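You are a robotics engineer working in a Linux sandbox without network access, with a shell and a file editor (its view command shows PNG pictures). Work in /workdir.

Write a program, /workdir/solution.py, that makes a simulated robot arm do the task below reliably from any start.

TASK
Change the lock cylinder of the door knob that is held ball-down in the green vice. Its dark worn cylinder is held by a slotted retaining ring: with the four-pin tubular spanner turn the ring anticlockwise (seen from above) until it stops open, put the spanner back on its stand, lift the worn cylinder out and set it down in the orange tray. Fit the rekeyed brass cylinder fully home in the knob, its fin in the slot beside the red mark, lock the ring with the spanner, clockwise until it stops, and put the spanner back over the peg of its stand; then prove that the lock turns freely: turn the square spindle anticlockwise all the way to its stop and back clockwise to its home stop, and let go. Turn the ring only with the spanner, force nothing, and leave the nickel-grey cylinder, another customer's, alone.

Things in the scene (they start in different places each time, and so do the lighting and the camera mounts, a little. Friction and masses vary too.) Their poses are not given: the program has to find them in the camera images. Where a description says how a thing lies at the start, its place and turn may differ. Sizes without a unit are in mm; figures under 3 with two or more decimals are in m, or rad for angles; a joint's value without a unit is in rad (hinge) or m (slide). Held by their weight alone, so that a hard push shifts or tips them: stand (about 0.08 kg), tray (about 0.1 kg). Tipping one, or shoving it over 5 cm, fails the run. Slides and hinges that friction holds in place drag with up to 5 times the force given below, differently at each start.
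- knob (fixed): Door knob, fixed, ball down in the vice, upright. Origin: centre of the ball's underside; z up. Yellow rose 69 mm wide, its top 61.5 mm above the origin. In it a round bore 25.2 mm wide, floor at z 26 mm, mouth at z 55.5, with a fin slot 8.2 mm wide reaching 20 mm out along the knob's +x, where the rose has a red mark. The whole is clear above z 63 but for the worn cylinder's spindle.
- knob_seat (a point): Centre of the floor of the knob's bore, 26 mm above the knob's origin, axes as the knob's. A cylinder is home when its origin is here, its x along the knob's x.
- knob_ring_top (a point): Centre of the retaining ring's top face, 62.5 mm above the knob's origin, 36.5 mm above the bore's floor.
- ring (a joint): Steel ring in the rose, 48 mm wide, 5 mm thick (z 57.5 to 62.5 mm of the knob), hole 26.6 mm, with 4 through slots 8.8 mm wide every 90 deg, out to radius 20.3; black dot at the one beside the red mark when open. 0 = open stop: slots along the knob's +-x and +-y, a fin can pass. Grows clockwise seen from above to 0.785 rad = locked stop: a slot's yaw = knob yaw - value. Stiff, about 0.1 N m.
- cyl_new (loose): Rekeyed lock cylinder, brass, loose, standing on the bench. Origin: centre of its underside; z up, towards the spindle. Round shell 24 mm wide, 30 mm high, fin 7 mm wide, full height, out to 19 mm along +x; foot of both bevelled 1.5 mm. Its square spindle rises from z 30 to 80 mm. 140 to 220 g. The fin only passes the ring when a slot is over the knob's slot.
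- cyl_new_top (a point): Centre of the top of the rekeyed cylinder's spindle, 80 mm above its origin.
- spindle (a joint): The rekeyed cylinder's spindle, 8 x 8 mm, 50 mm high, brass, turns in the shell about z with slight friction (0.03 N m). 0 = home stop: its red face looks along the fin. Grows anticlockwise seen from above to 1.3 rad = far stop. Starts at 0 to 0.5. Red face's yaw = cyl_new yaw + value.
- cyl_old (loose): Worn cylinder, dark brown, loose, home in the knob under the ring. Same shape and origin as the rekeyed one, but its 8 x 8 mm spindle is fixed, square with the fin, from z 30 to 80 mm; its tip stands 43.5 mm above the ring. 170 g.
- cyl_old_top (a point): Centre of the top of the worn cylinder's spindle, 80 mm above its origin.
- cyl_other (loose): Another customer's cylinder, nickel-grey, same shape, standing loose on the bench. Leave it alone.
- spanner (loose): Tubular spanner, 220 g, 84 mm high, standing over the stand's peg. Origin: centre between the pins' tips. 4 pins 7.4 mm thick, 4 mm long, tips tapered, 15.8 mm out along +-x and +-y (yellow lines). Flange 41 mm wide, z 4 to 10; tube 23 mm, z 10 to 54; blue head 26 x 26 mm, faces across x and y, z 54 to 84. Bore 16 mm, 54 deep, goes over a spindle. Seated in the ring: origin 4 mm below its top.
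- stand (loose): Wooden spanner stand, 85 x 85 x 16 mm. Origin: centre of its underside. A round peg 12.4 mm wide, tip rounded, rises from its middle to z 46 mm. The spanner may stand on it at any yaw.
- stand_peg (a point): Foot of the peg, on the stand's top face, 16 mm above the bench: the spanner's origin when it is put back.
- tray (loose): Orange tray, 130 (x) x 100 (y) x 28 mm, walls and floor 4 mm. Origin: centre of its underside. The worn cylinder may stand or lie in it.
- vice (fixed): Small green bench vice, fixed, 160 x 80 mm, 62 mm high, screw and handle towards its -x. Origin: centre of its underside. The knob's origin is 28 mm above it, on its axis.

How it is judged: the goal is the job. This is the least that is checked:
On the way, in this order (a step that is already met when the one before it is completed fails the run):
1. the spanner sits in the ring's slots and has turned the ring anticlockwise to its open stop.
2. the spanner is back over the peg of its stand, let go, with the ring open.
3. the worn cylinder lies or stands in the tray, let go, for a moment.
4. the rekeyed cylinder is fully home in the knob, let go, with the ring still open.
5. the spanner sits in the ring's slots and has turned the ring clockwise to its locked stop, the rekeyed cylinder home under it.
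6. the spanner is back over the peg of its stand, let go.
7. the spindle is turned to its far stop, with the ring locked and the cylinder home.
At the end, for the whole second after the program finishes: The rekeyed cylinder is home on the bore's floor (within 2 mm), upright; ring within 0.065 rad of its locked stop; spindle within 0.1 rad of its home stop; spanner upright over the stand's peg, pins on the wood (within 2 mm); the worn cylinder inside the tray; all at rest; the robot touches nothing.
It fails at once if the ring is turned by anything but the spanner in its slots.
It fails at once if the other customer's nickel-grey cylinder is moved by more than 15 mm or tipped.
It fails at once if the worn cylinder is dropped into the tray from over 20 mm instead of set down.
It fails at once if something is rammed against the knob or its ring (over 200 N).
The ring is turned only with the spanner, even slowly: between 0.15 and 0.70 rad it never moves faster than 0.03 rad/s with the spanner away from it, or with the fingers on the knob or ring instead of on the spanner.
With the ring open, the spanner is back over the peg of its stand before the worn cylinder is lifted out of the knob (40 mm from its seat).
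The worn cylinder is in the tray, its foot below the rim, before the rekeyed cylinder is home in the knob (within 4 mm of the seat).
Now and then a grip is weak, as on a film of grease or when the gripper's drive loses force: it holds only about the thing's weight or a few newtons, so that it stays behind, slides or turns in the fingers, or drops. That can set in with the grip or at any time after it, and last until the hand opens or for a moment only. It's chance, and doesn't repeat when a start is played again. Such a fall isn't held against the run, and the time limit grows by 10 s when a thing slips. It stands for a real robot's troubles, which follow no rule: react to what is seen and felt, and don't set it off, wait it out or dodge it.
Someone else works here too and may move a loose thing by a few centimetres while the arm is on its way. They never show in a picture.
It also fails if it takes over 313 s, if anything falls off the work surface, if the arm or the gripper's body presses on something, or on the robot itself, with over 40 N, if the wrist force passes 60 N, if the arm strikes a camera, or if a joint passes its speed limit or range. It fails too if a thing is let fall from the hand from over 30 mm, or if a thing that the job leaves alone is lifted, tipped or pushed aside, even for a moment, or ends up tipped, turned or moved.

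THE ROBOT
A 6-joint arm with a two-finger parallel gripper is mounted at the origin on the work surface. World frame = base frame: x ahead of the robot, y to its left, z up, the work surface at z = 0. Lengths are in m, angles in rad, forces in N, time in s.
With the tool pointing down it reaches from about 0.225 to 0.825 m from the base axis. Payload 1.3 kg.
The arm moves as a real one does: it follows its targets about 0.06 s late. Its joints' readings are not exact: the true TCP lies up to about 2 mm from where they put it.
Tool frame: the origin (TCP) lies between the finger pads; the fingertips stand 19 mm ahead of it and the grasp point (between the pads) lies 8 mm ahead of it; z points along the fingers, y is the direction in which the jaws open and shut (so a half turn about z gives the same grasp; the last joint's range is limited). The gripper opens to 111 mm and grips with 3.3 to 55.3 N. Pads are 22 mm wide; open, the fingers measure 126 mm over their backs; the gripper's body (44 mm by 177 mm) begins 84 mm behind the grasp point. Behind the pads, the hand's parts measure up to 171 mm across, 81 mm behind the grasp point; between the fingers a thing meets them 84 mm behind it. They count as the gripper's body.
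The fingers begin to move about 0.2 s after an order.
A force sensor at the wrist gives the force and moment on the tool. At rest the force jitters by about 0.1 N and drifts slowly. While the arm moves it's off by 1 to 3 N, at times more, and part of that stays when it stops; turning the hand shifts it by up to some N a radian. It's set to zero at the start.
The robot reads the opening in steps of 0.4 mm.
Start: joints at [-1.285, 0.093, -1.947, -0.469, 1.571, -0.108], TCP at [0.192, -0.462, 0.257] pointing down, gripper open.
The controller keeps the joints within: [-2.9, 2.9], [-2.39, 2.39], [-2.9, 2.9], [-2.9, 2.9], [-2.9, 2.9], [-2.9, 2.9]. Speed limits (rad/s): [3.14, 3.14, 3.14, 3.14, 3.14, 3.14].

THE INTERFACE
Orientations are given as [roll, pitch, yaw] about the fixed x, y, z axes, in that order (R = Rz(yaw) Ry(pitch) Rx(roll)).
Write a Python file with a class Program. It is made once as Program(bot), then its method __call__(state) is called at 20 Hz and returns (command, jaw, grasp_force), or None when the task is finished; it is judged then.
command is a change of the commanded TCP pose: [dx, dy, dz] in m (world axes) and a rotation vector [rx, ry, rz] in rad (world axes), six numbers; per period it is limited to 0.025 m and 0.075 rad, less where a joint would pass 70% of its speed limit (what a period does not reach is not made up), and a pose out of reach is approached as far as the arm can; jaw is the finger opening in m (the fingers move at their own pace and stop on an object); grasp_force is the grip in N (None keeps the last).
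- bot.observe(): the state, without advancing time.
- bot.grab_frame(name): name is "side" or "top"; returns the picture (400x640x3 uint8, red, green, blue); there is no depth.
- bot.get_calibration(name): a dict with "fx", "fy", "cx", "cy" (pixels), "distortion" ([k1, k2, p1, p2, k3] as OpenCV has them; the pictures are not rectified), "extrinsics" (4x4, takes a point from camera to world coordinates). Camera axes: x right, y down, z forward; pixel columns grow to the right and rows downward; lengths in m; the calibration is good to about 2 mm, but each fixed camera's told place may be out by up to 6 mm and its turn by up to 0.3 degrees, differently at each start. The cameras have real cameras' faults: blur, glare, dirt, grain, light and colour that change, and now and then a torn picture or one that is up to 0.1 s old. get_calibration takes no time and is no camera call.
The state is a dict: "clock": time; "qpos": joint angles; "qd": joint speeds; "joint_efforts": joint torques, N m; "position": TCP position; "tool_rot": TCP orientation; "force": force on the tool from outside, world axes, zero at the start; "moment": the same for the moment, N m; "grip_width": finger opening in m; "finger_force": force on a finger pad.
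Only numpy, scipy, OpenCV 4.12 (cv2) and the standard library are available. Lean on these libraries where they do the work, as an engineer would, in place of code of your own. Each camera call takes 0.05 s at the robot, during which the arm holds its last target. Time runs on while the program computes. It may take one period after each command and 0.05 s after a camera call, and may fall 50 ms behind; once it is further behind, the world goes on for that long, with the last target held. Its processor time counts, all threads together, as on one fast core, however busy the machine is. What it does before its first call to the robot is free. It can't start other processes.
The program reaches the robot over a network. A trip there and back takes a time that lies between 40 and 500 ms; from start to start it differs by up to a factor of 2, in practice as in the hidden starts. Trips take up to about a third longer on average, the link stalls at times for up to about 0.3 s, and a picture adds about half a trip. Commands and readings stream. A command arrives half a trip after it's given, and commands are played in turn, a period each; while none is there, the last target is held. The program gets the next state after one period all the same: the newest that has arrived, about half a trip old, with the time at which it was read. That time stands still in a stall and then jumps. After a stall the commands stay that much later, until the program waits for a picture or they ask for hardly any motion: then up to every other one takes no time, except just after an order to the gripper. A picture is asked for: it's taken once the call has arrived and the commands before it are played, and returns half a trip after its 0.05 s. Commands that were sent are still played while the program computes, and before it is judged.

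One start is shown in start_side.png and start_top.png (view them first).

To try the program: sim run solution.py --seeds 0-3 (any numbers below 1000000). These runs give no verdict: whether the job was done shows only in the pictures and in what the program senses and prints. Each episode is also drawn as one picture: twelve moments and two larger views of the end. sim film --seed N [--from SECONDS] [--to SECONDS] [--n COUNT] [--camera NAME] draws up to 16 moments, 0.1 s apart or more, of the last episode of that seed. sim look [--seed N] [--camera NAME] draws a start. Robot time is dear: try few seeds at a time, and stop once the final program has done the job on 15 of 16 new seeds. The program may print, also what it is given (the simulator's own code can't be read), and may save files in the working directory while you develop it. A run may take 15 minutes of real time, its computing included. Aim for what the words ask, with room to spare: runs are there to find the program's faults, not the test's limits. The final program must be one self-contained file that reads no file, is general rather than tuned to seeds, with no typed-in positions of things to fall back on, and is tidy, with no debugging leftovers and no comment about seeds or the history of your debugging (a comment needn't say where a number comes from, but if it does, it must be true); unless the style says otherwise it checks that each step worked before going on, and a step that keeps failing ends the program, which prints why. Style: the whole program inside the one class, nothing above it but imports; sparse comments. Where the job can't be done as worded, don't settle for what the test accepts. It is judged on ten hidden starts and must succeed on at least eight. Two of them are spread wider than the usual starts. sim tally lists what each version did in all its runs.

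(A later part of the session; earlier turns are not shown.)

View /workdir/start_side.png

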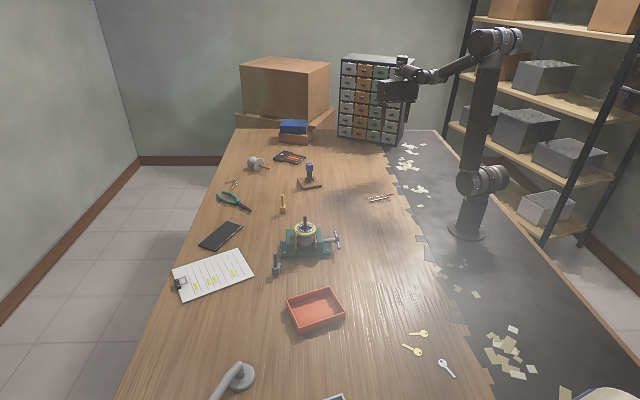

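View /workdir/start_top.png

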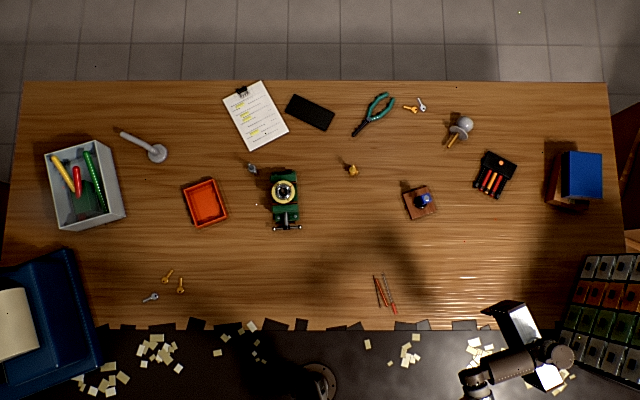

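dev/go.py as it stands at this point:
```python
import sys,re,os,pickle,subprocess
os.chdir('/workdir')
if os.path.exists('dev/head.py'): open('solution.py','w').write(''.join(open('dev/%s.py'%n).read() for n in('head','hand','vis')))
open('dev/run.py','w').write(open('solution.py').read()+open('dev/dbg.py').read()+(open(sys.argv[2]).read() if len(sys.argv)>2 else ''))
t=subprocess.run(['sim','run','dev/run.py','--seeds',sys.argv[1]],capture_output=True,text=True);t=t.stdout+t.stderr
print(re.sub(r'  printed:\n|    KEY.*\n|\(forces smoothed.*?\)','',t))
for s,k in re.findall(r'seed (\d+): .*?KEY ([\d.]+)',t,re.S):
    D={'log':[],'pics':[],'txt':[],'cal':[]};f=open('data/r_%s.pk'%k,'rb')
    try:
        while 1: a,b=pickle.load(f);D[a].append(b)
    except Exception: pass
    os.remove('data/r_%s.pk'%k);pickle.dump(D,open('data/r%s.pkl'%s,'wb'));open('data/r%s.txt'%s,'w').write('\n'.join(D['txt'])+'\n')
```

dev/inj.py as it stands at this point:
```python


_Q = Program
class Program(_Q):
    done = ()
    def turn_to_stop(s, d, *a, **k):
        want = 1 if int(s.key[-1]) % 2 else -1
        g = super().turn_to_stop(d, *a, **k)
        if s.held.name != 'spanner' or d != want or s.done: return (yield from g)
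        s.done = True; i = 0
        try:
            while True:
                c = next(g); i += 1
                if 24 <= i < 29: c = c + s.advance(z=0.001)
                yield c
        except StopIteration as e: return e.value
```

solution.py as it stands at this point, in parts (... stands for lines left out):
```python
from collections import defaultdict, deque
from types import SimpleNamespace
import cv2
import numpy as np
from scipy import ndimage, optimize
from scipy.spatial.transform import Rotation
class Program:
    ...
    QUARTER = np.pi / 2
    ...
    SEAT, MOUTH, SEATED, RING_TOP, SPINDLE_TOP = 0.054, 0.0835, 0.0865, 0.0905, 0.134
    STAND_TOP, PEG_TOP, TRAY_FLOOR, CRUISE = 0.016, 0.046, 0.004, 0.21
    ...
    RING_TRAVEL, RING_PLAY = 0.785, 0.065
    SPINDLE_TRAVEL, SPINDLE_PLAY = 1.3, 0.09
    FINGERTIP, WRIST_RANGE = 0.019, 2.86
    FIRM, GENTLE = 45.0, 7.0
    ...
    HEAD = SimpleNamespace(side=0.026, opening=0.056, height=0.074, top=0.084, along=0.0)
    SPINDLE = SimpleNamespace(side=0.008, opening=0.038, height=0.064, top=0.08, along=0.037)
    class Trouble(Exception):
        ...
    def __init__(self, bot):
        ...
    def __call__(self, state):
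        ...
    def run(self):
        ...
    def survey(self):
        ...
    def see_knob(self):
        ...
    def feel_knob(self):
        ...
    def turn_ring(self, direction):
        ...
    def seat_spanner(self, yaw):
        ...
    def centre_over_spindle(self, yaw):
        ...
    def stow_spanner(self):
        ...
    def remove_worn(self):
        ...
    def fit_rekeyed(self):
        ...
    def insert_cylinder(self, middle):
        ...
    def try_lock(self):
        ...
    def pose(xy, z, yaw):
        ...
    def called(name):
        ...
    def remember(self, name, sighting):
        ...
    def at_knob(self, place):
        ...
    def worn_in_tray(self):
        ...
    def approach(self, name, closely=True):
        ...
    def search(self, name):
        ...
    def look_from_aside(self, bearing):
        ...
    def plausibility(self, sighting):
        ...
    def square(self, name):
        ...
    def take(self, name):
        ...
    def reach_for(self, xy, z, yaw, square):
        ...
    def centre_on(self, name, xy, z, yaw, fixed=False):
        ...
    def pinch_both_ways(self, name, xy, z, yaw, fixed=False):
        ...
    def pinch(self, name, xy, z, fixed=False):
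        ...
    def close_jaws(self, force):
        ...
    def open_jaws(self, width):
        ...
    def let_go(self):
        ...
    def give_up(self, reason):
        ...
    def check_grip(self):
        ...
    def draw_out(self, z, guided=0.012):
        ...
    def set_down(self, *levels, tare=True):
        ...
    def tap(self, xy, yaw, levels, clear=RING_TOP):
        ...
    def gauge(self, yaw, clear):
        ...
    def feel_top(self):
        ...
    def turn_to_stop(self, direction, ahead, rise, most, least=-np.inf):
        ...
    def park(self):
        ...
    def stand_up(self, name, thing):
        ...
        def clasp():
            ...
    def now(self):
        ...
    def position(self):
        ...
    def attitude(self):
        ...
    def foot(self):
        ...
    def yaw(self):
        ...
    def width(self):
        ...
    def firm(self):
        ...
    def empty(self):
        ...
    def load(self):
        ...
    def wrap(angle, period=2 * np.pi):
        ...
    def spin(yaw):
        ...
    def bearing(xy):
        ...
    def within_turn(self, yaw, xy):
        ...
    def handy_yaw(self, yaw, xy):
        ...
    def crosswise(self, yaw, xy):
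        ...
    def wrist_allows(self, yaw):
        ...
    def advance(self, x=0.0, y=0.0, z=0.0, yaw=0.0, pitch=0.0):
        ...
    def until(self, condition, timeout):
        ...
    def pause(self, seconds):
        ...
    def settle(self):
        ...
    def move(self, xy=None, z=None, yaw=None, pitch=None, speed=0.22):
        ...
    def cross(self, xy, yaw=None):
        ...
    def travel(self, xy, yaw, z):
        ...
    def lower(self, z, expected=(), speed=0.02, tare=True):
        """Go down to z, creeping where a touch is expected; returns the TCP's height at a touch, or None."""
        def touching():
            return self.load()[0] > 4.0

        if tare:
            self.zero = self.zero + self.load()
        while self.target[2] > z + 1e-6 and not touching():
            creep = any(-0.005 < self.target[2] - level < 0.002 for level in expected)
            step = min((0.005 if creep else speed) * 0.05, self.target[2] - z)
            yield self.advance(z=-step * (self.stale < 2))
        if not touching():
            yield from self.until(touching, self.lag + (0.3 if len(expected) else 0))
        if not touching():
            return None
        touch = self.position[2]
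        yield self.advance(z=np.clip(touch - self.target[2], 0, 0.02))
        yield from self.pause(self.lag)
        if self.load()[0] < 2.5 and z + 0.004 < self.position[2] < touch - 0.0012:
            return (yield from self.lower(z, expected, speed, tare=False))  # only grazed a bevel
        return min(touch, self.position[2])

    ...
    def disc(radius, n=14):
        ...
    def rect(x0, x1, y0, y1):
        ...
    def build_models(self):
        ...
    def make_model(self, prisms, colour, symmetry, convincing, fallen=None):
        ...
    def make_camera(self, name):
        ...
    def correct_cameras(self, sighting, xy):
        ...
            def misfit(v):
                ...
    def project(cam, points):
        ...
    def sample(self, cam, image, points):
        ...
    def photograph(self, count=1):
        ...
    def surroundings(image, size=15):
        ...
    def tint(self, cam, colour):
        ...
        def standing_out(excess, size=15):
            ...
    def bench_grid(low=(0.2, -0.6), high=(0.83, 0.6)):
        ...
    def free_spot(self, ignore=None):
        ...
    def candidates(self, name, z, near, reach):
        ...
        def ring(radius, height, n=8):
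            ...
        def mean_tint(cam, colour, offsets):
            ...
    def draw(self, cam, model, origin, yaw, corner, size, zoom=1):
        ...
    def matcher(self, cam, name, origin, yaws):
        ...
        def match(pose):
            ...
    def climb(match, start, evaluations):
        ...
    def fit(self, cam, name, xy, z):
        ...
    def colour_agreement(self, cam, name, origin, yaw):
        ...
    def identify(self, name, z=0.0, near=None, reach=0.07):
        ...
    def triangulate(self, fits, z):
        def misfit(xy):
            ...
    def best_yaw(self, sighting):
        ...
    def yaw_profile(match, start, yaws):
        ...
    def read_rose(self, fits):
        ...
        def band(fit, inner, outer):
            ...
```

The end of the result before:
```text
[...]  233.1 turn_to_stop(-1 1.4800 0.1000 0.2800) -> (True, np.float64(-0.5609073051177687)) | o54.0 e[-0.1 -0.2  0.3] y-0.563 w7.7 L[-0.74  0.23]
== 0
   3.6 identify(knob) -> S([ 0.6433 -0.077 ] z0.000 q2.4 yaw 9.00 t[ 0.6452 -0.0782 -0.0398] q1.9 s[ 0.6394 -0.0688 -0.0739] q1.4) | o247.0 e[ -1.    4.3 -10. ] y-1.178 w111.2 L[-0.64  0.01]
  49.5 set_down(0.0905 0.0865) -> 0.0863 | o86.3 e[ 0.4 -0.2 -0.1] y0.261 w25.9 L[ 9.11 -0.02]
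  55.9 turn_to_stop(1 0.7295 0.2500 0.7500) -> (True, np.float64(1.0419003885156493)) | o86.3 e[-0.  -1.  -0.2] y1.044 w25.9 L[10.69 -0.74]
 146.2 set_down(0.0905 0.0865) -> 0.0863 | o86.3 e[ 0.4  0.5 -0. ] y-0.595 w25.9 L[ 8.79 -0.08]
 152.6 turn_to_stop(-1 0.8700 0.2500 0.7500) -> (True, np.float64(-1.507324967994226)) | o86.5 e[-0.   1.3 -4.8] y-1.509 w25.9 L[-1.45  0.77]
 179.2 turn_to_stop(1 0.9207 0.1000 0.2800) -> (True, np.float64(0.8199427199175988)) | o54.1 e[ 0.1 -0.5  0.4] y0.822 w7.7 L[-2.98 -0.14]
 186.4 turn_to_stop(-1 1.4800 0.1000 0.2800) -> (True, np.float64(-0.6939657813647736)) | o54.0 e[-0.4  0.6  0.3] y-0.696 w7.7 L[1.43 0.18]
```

```bash
cd /workdir && awk '$1>55 && $1<76' data/r3.txt | cut -c1-170;  awk '$1>139 && $1<178' data/r106.txt | cut -c1-170; python3 dev/pl.py data/r3.pkl 62 92; cp pics/p.png pics/p1.png; python3 dev/pl.py data/r106.pkl 148 160; cp pics/p.png pics/p2.png; python3 dev/pl.py data/r0.pkl 142 156
```

View /workdir/pics/p1.png

View /workdir/pics/p2.png

View /workdir/pics/p.png

```text
  56.0 feel_top() -> 0.1704 | o188.4 e[  0.8   0.6 -21.6] y1.110 w1.2 L[11.25 -0.02]
  60.3 close_jaws(45.0000) -> None | o160.7 e[-0.3  0.2  0.3] y1.108 w28.6 L[ 0.33 -0.  ]
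  61.9 close_jaws(45.0000) -> None | o160.8 e[0.1 0.1 0.3] y1.211 w30.5 L[0.31 0.01]
  63.7 close_jaws(45.0000) -> None | o160.2 e[-0.6 -0.  -0.3] y1.016 w26.6 L[ 0.05 -0.01]
  63.9 pinch(spanner [ 0.5756 -0.032 ] 0.0864 False) -> [ 0.5749 -0.0316] | o86.4 e[-0.1 -0.3 -0.3] y1.016 w26.6 L[0.19 0.  ]
  67.7 close_jaws(45.0000) -> None | o161.3 e[ 0.  -0.4  0.8] y-0.555 w26.2 L[ 0.4  -0.02]
  68.0 pinch(spanner [ 0.5749 -0.0316] 0.0864 False) -> [ 0.5747 -0.0319] | o86.4 e[ 0.2 -0.1  0.8] y-0.555 w26.2 L[ 0.26 -0.01]
  70.8 set_down(0.0905 0.0865) -> 0.0954 | o95.4 e[ 1.7 -0.5 -0.1] y-0.546 w25.9 L[11.3   0.01]
  74.8 set_down(0.0905) -> 0.0958 | o95.8 e[ 2.   0.2 -0.1] y0.231 w25.9 L[11.49  0.01]
  74.8 gauge(0.2308 0.0994) -> 0.0053 | o90.5 e[ 2.   0.2 -0.1] y0.231 w25.9 L[11.49  0.01]
 139.3 feel_top() -> 0.1704 | o188.4 e[  1.1   0.5 -21.6] y-1.126 w1.2 L[10.66 -0.01]
 143.6 close_jaws(45.0000) -> None | o160.7 e[-0.2  0.5  0.3] y-1.126 w28.2 L[ 0.6  -0.01]
 145.3 close_jaws(45.0000) -> None | o160.7 e[-0.2  0.3  0.3] y-1.040 w26.6 L[0.29 0.  ]
 147.9 close_jaws(45.0000) -> None | o160.7 e[-0.2  0.1  0.3] y-1.015 w25.9 L[ 0.21 -0.01]
 148.1 pinch(spanner [0.5725 0.0107] 0.0864 False) -> [0.5724 0.0106] | o86.4 e[-0.1  0.3  0.3] y-1.015 w25.9 L[ 0.14 -0.01]
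 151.6 close_jaws(45.0000) -> None | o160.7 e[-0.1  0.6  0.3] y0.558 w25.9 L[0.14 0.  ]
 151.9 pinch(spanner [0.5724 0.0106] 0.0864 False) -> [0.5721 0.0111] | o86.4 e[0.2 0.1 0.3] y0.558 w25.9 L[0.13 0.01]
 157.4 set_down(0.0905 0.0865) -> -inf | o83.9 e[-0.2  0.5  0.4] y0.558 w25.9 L[3.77 0.03]
 158.8 turn_ring(-1) -> TROUBLE the spanner slides in the fingers | o178.8 e[ -0.5   0.7 -31.2] y0.558 w76.0 L[ 2.08 -0.06]
 163.2 feel_top() -> 0.1704 | o188.4 e[  0.8   1.  -21.6] y0.558 w1.2 L[10.53 -0.02]
 168.9 close_jaws(45.0000) -> None | o160.8 e[-0.2  0.5  0.4] y-1.012 w26.2 L[ 0.51 -0.  ]
 169.2 pinch(spanner [0.5725 0.0112] 0.0864 False) -> [0.5726 0.0112] | o86.4 e[-0.3  0.4  0.4] y-1.013 w26.2 L[ 0.51 -0.01]
 172.7 close_jaws(45.0000) -> None | o160.8 e[-0.3 -0.1  0.4] y0.558 w25.9 L[ 0.61 -0.  ]
 173.0 pinch(spanner [0.5726 0.0112] 0.0864 False) -> [0.5725 0.0113] | o86.4 e[-0.3 -0.1  0.4] y0.558 w25.9 L[ 0.47 -0.01]
 177.2 set_down(0.0905 0.0865) -> 0.0863 | o86.3 e[ 0.6  0.8 -0. ] y0.562 w25.9 L[9.24 0.04]
```

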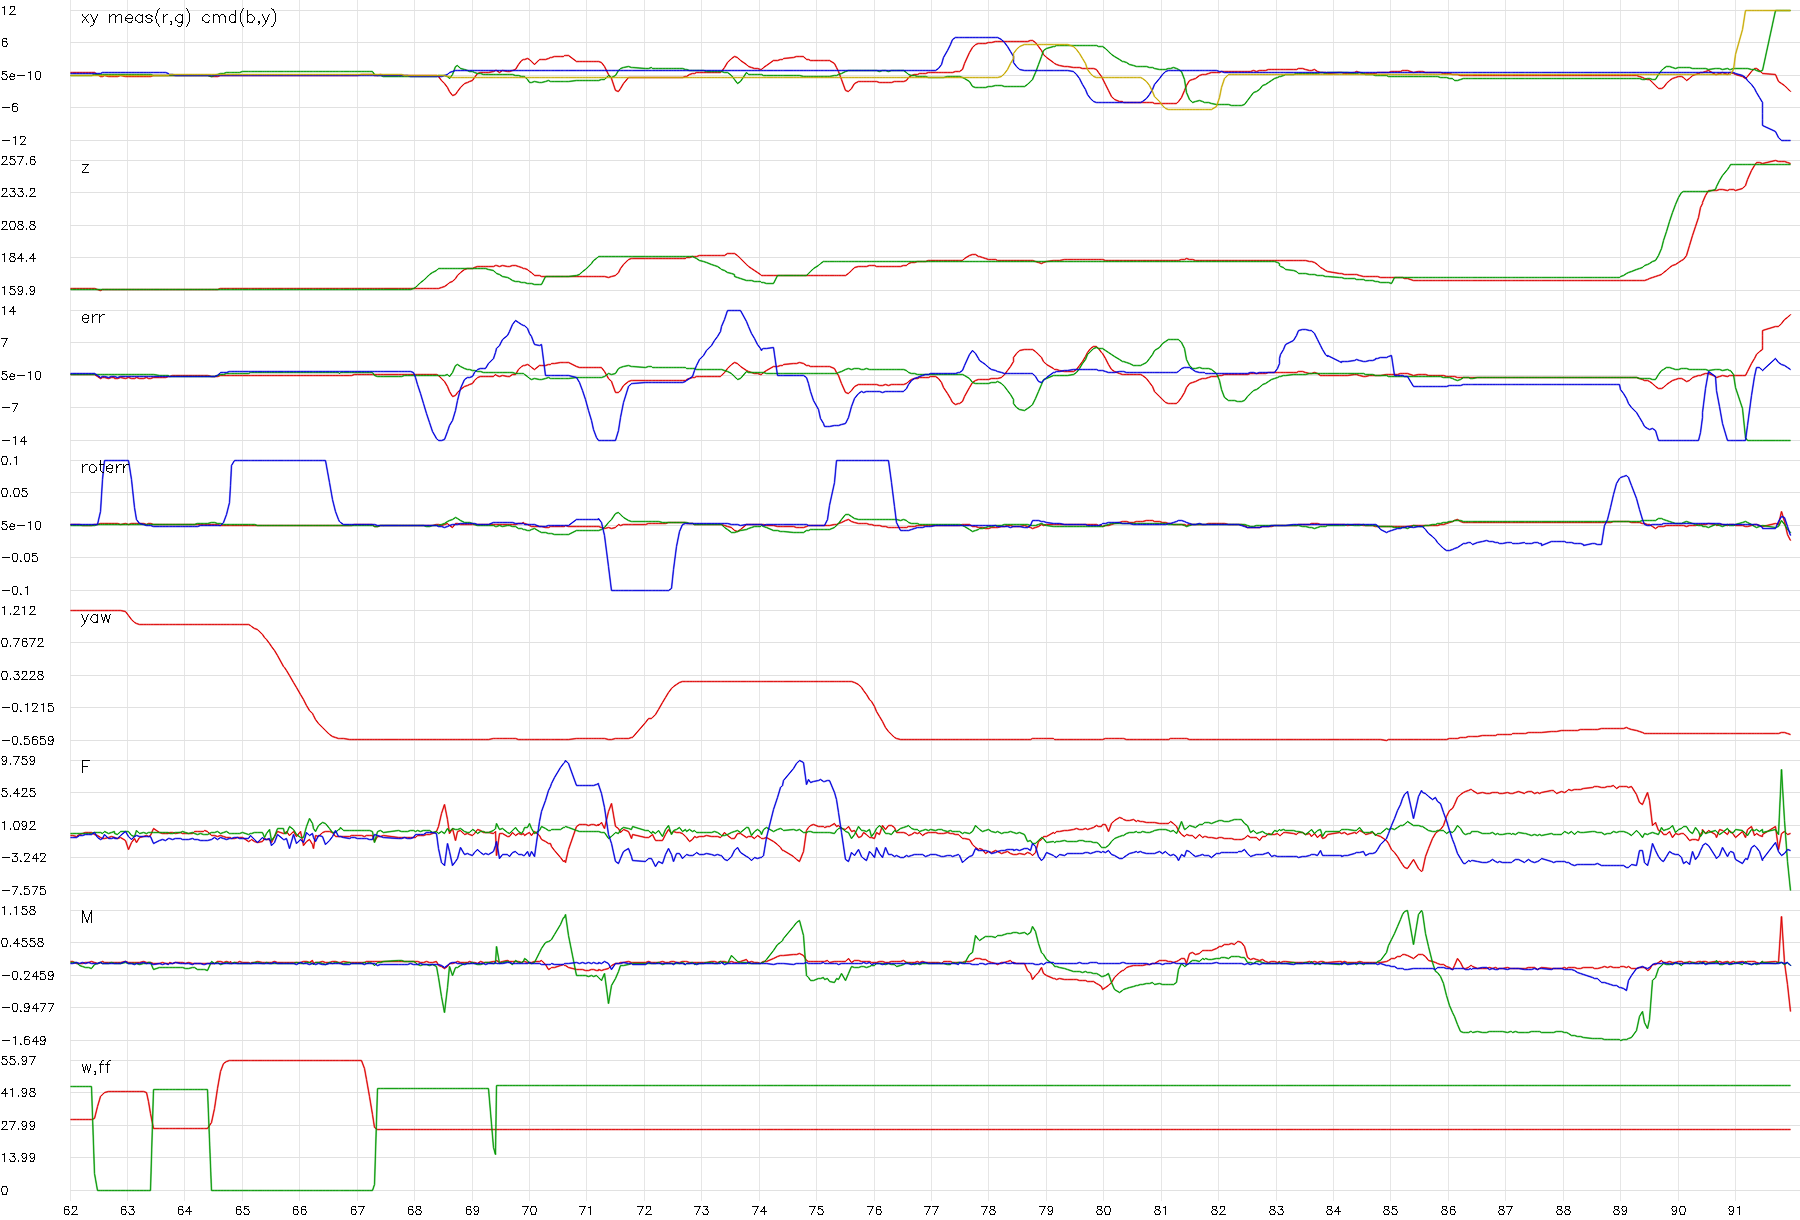

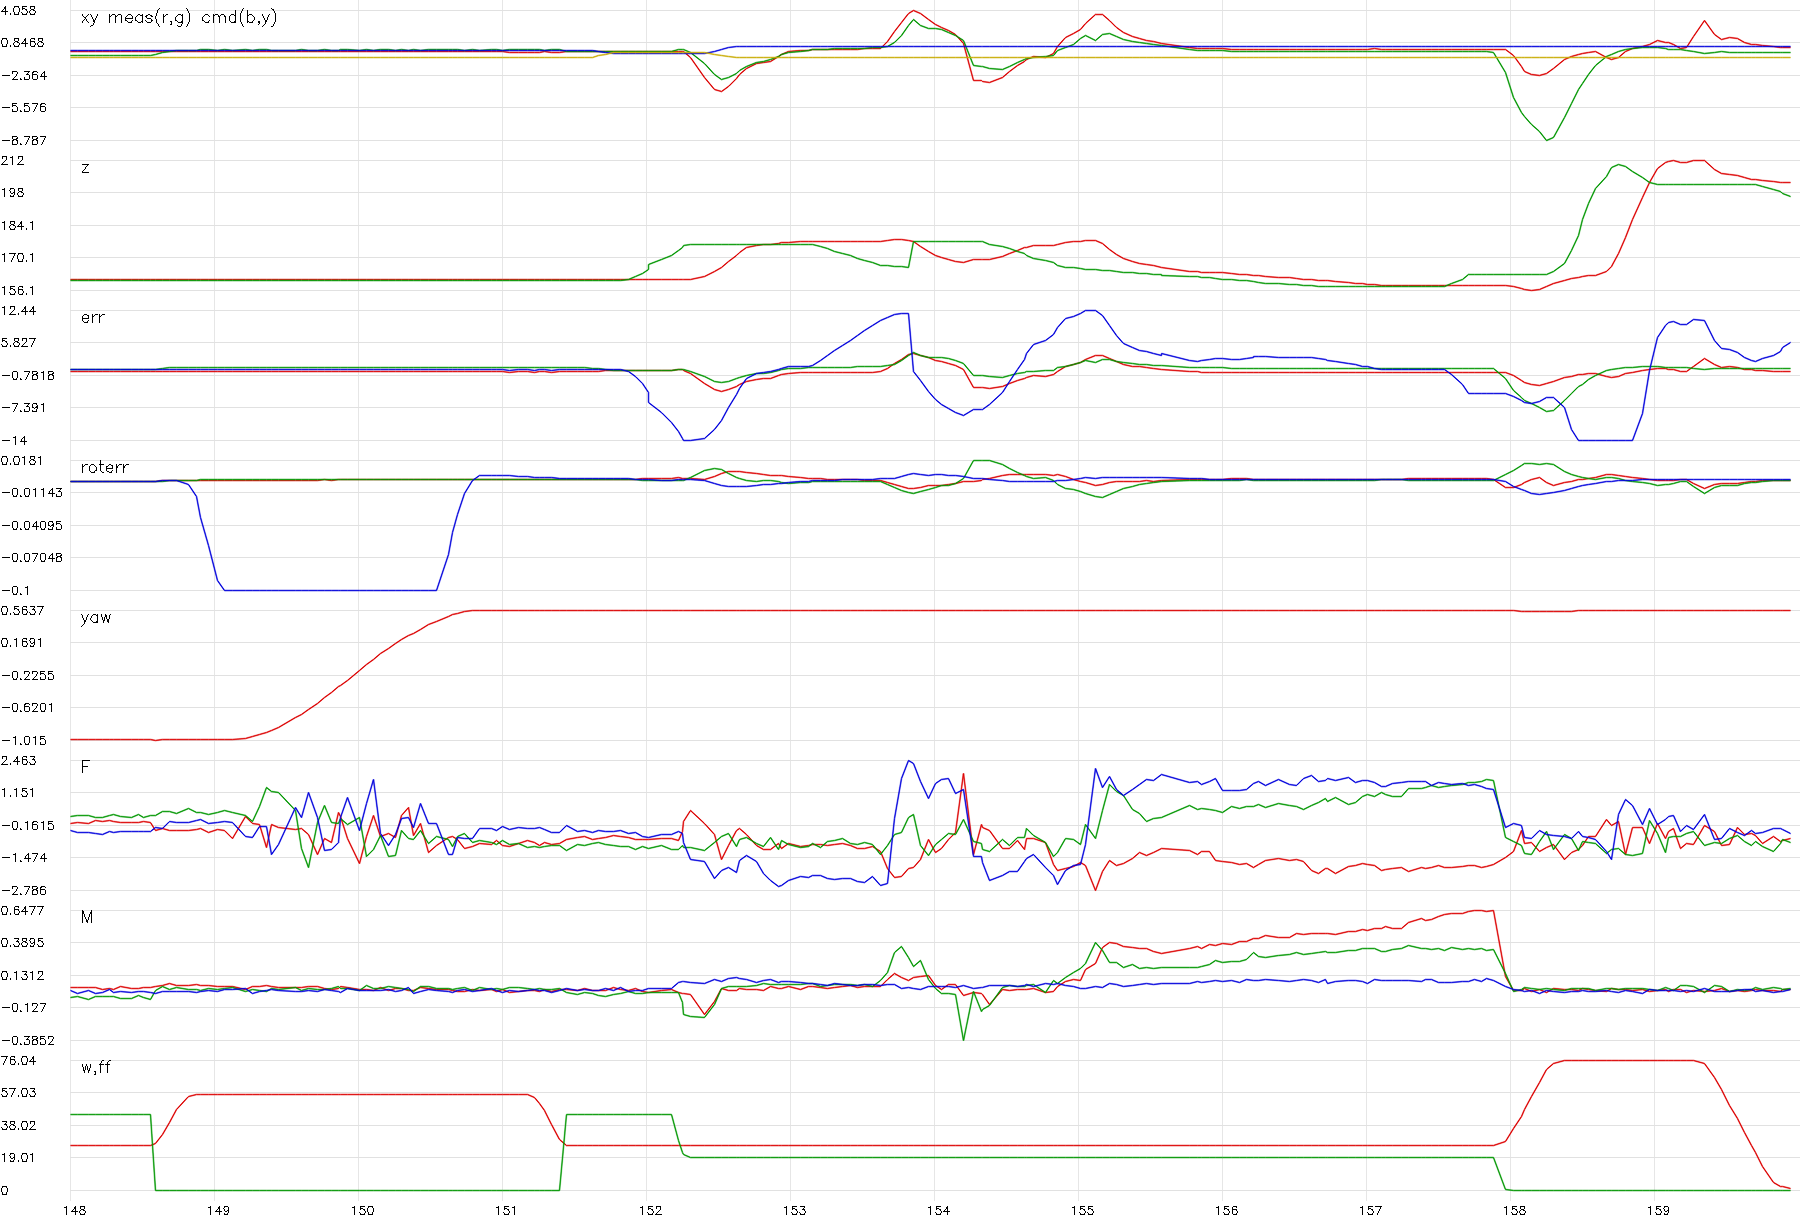

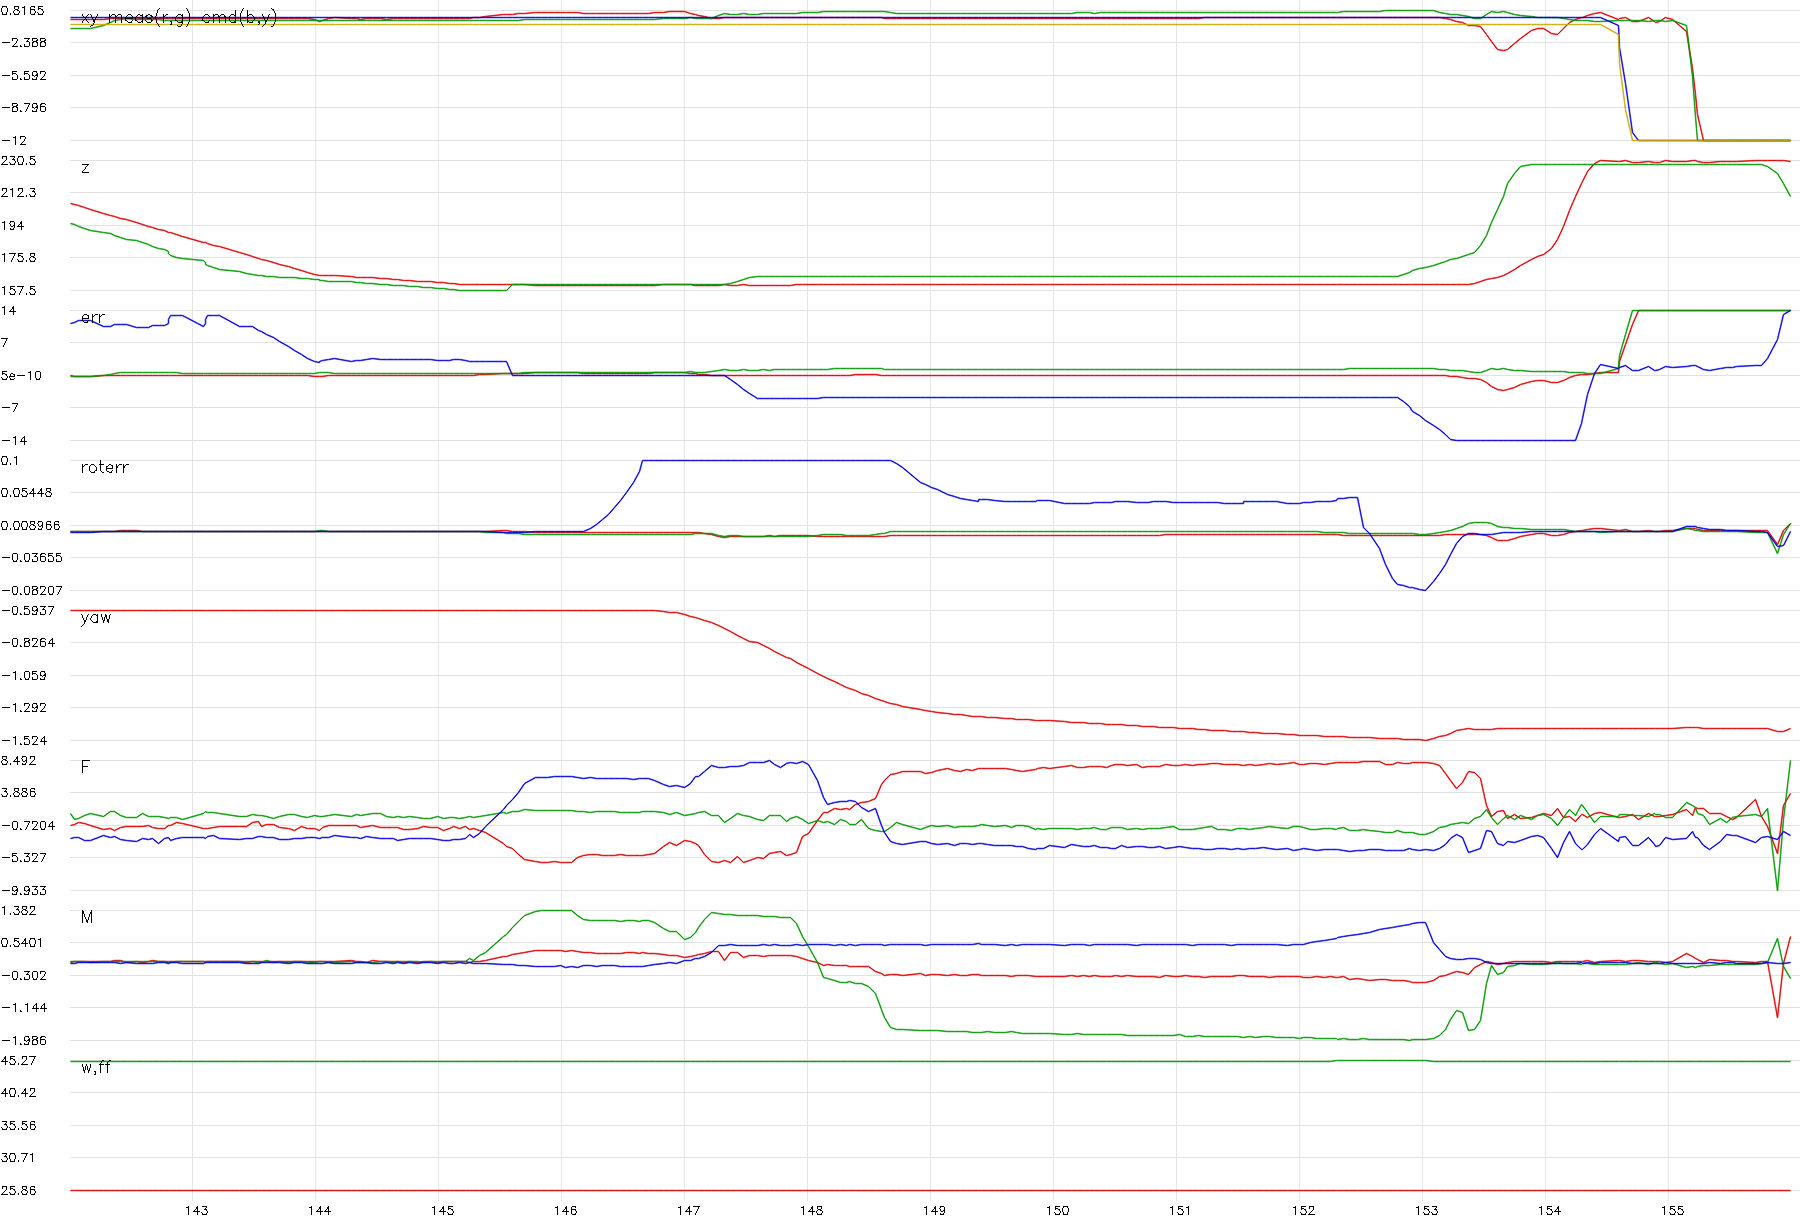

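```bash
cd /workdir && python3 - <<'E'
s=open('solution.py').read()
a="""        return min(touch, self.position[2])
"""
b="""        touch = min(touch, self.position[2])
        yield self.advance(z=min(touch - self.target[2], 0))
        return touch
"""
assert s.count(a)==1
open('solution.py','w').write(s.replace(a,b))
E
sed -i 's/if 24 <= i < 29: c = c + s.advance(z=0.001)/if 13 <= i < 17: c = c + s.advance(z=0.0022)/' dev/inj.py
python3 dev/go.py 106,3 dev/inj.py; for n in 106 3; do echo == $n; grep -E "turn_to_stop|TROUBLE|gauge|feel_top|set_down\(0.0905 0.0865|identify\(knob|centre_over" data/r$n.txt | cut -c1-190; done
```

```text
seed 106: ran (201.03 s, 2.81 s of it while the program computed)
  peaks : {'wrist_N': 13.14, 'joint_speed': 0.56}
    136 s, lock the ring: the ring was not felt to reach its stop
    Cylinder changed and lock proved after 199 s.
seed 3: ran (249.69 s, 2.61 s of it while the program computed)
  peaks : {'wrist_N': 14.54, 'joint_speed': 0.47}; upsets: ['tray was moved 25 mm at 129.0 s']
    49 s, open the ring: the ring was not felt to reach its stop
    Cylinder changed and lock proved after 248 s.
seed 3 drawn, picture: /workdir/pics/film_61_3.png
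seed 106 drawn, picture: /workdir/pics/film_61_106.png
2 run

== 106
   2.7 identify(knob) -> S([0.5726 0.0076] z0.000 q2.8 yaw 9.00 t[0.5714 0.0068 0.2434] q2.1 s[0.5745 0.0111 0.0018] q1.8) | o246.9 e[ -1.1   4.3 -10.1] y-1.178 w111.2 L[-0.47  0.  ]
  43.3 set_down(0.0905 0.0865) -> 0.0867 | o86.6 e[-0.5  0.8 -0.1] y0.572 w25.9 L[5.88 0.09]
  49.1 turn_to_stop(1 0.6455 0.2500 0.7500) -> (True, np.float64(1.2800035929109057)) | o86.8 e[-0.4  0.4  0.1] y1.281 w26.2 L[-1.9  -0.42]
 132.8 set_down(0.0905 0.0865) -> 0.0871 | o86.8 e[-1.   1.1 -0.3] y-0.354 w25.9 L[ 1.34 -0.04]
 134.3 turn_to_stop(-1 0.8774 0.2500 0.7500) -> (np.False_, np.float64(-0.9259025088169272)) | o91.4 e[-1.8  0.1 -4.5] y-0.778 w25.9 L[-0.13  0.  ]
 135.9 turn_ring(-1) -> TROUBLE the ring was not felt to reach its stop | o176.9 e[ -1.9   0.1 -33.1] y-0.861 w76.0 L[ 1.94 -0.  ]
 139.5 feel_top() -> 0.1743 | o192.3 e[  1.    0.3 -17.7] y-0.860 w1.2 L[11.08 -0.01]
 151.4 identify(knob) -> S([0.5726 0.0106] z0.000 q2.6 yaw 9.00 t[ 0.5725  0.0101 -0.0158] q2.1 s[ 0.5729  0.0132 -0.058 ] q1.5) | o156.5 e[19.6 25.4  2.5] y0.699 w25.9 L[-2.86 -0.01]
 161.5 set_down(0.0905 0.0865) -> 0.0862 | o86.2 e[0.3 0.6 0. ] y-0.482 w25.9 L[ 9.54 -0.04]
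 167.7 turn_to_stop(-1 0.7494 0.2500 0.7500) -> (True, np.float64(-1.27737893915161)) | o86.2 e[-0.   1.2 -0. ] y-1.279 w25.9 L[11.56  0.39]
 190.1 turn_to_stop(1 0.9207 0.1000 0.2800) -> (True, np.float64(0.9495976686671106)) | o54.0 e[-0.6  0.3  0.2] y0.951 w7.7 L[ 3.06 -0.19]
 197.2 turn_to_stop(-1 1.4800 0.1000 0.2800) -> (True, np.float64(-0.5707463257748604)) | o54.1 e[-0.  -0.2  0.3] y-0.573 w7.7 L[-2.21  0.19]
== 3
   2.7 identify(knob) -> S([ 0.5753 -0.0362] z0.000 q2.5 yaw 9.00 t[ 0.5757 -0.0363  0.0512] q1.9 s[ 0.5745 -0.0357 -0.066 ] q1.6) | o246.9 e[ -1.    4.3 -10.1] y-1.178 w111.2 L[-1.29  0.  ]
  45.8 set_down(0.0905 0.0865) -> 0.0843 | o84.3 e[-0.5  0.6 -0. ] y0.368 w25.9 L[ 5.35 -0.  ]
  47.5 turn_to_stop(1 0.7793 0.2500 0.7500) -> (np.False_, np.float64(0.9512564489208131)) | o89.6 e[-2.2  0.7 -3.5] y0.839 w25.9 L[ 1.45 -0.01]
  49.1 turn_ring(1) -> TROUBLE the ring was not felt to reach its stop | o173.8 e[ -0.7   0.2 -36.2] y0.886 w76.0 L[ 1.88 -0.  ]
  52.8 feel_top() -> 0.1742 | o192.2 e[  1.1  -0.1 -17.8] y0.886 w1.2 L[11.07  0.01]
  71.5 identify(knob) -> S([ 0.5754 -0.0327] z0.000 q2.5 yaw 9.00 t[ 0.5754 -0.0326 -0.0265] q1.9 s[ 0.5753 -0.033   0.0489] q1.6) | o156.8 e[37.3 41.3  2.8] y-0.756 w27.0 L[-2.43 -0.  ]
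  80.8 set_down(0.0905 0.0865) -> 0.0916 | o91.6 e[ 1.4  0.8 -0. ] y0.581 w27.0 L[10.22  0.01]
  86.9 centre_over_spindle(0.5759) -> [ 0.5765 -0.0316] | o101.4 e[-0.7  3.2 -0.1] y0.578 w25.9 L[-0.09  0.01]
  90.4 set_down(0.0905 0.0865) -> 0.0892 | o89.2 e[ 1.3 -0.7 -0. ] y0.570 w25.9 L[11.17 -0.01]
  94.6 gauge(1.3613 0.0932) -> 0.0024 | o90.5 e[ 1.8  1.2 -0. ] y1.372 w25.9 L[10.23 -0.02]
  99.8 set_down(0.0905 0.0865) -> 0.0868 | o86.8 e[ 1.1 -0.6  0. ] y0.576 w25.9 L[ 9.94 -0.01]
 105.2 turn_to_stop(1 0.5709 0.2500 0.7500) -> (True, np.float64(1.191652683368234)) | o86.6 e[ 0.8  1.  -0.2] y1.194 w25.9 L[13.1 -0.4]
 204.1 set_down(0.0905 0.0865) -> 0.0865 | o86.5 e[-0.2  0.5  0. ] y-0.444 w25.9 L[11.45 -0.15]
 210.8 turn_to_stop(-1 0.8683 0.2500 0.7500) -> (True, np.float64(-1.3611994924070958)) | o86.5 e[-0.4  1.  -0. ] y-1.363 w25.9 L[13.55  0.4 ]
 238.0 turn_to_stop(1 1.2225 0.1000 0.2800) -> (True, np.float64(0.9877167696564197)) | o54.0 e[-0.6  1.2  0.3] y0.990 w7.7 L[ 5.32 -0.24]
 245.5 turn_to_stop(-1 1.4800 0.1000 0.2800) -> (True, np.float64(-0.5517490459172079)) | o54.1 e[-0.  -0.   0.4] y-0.552 w7.7 L[-3.07  0.2 ]
```

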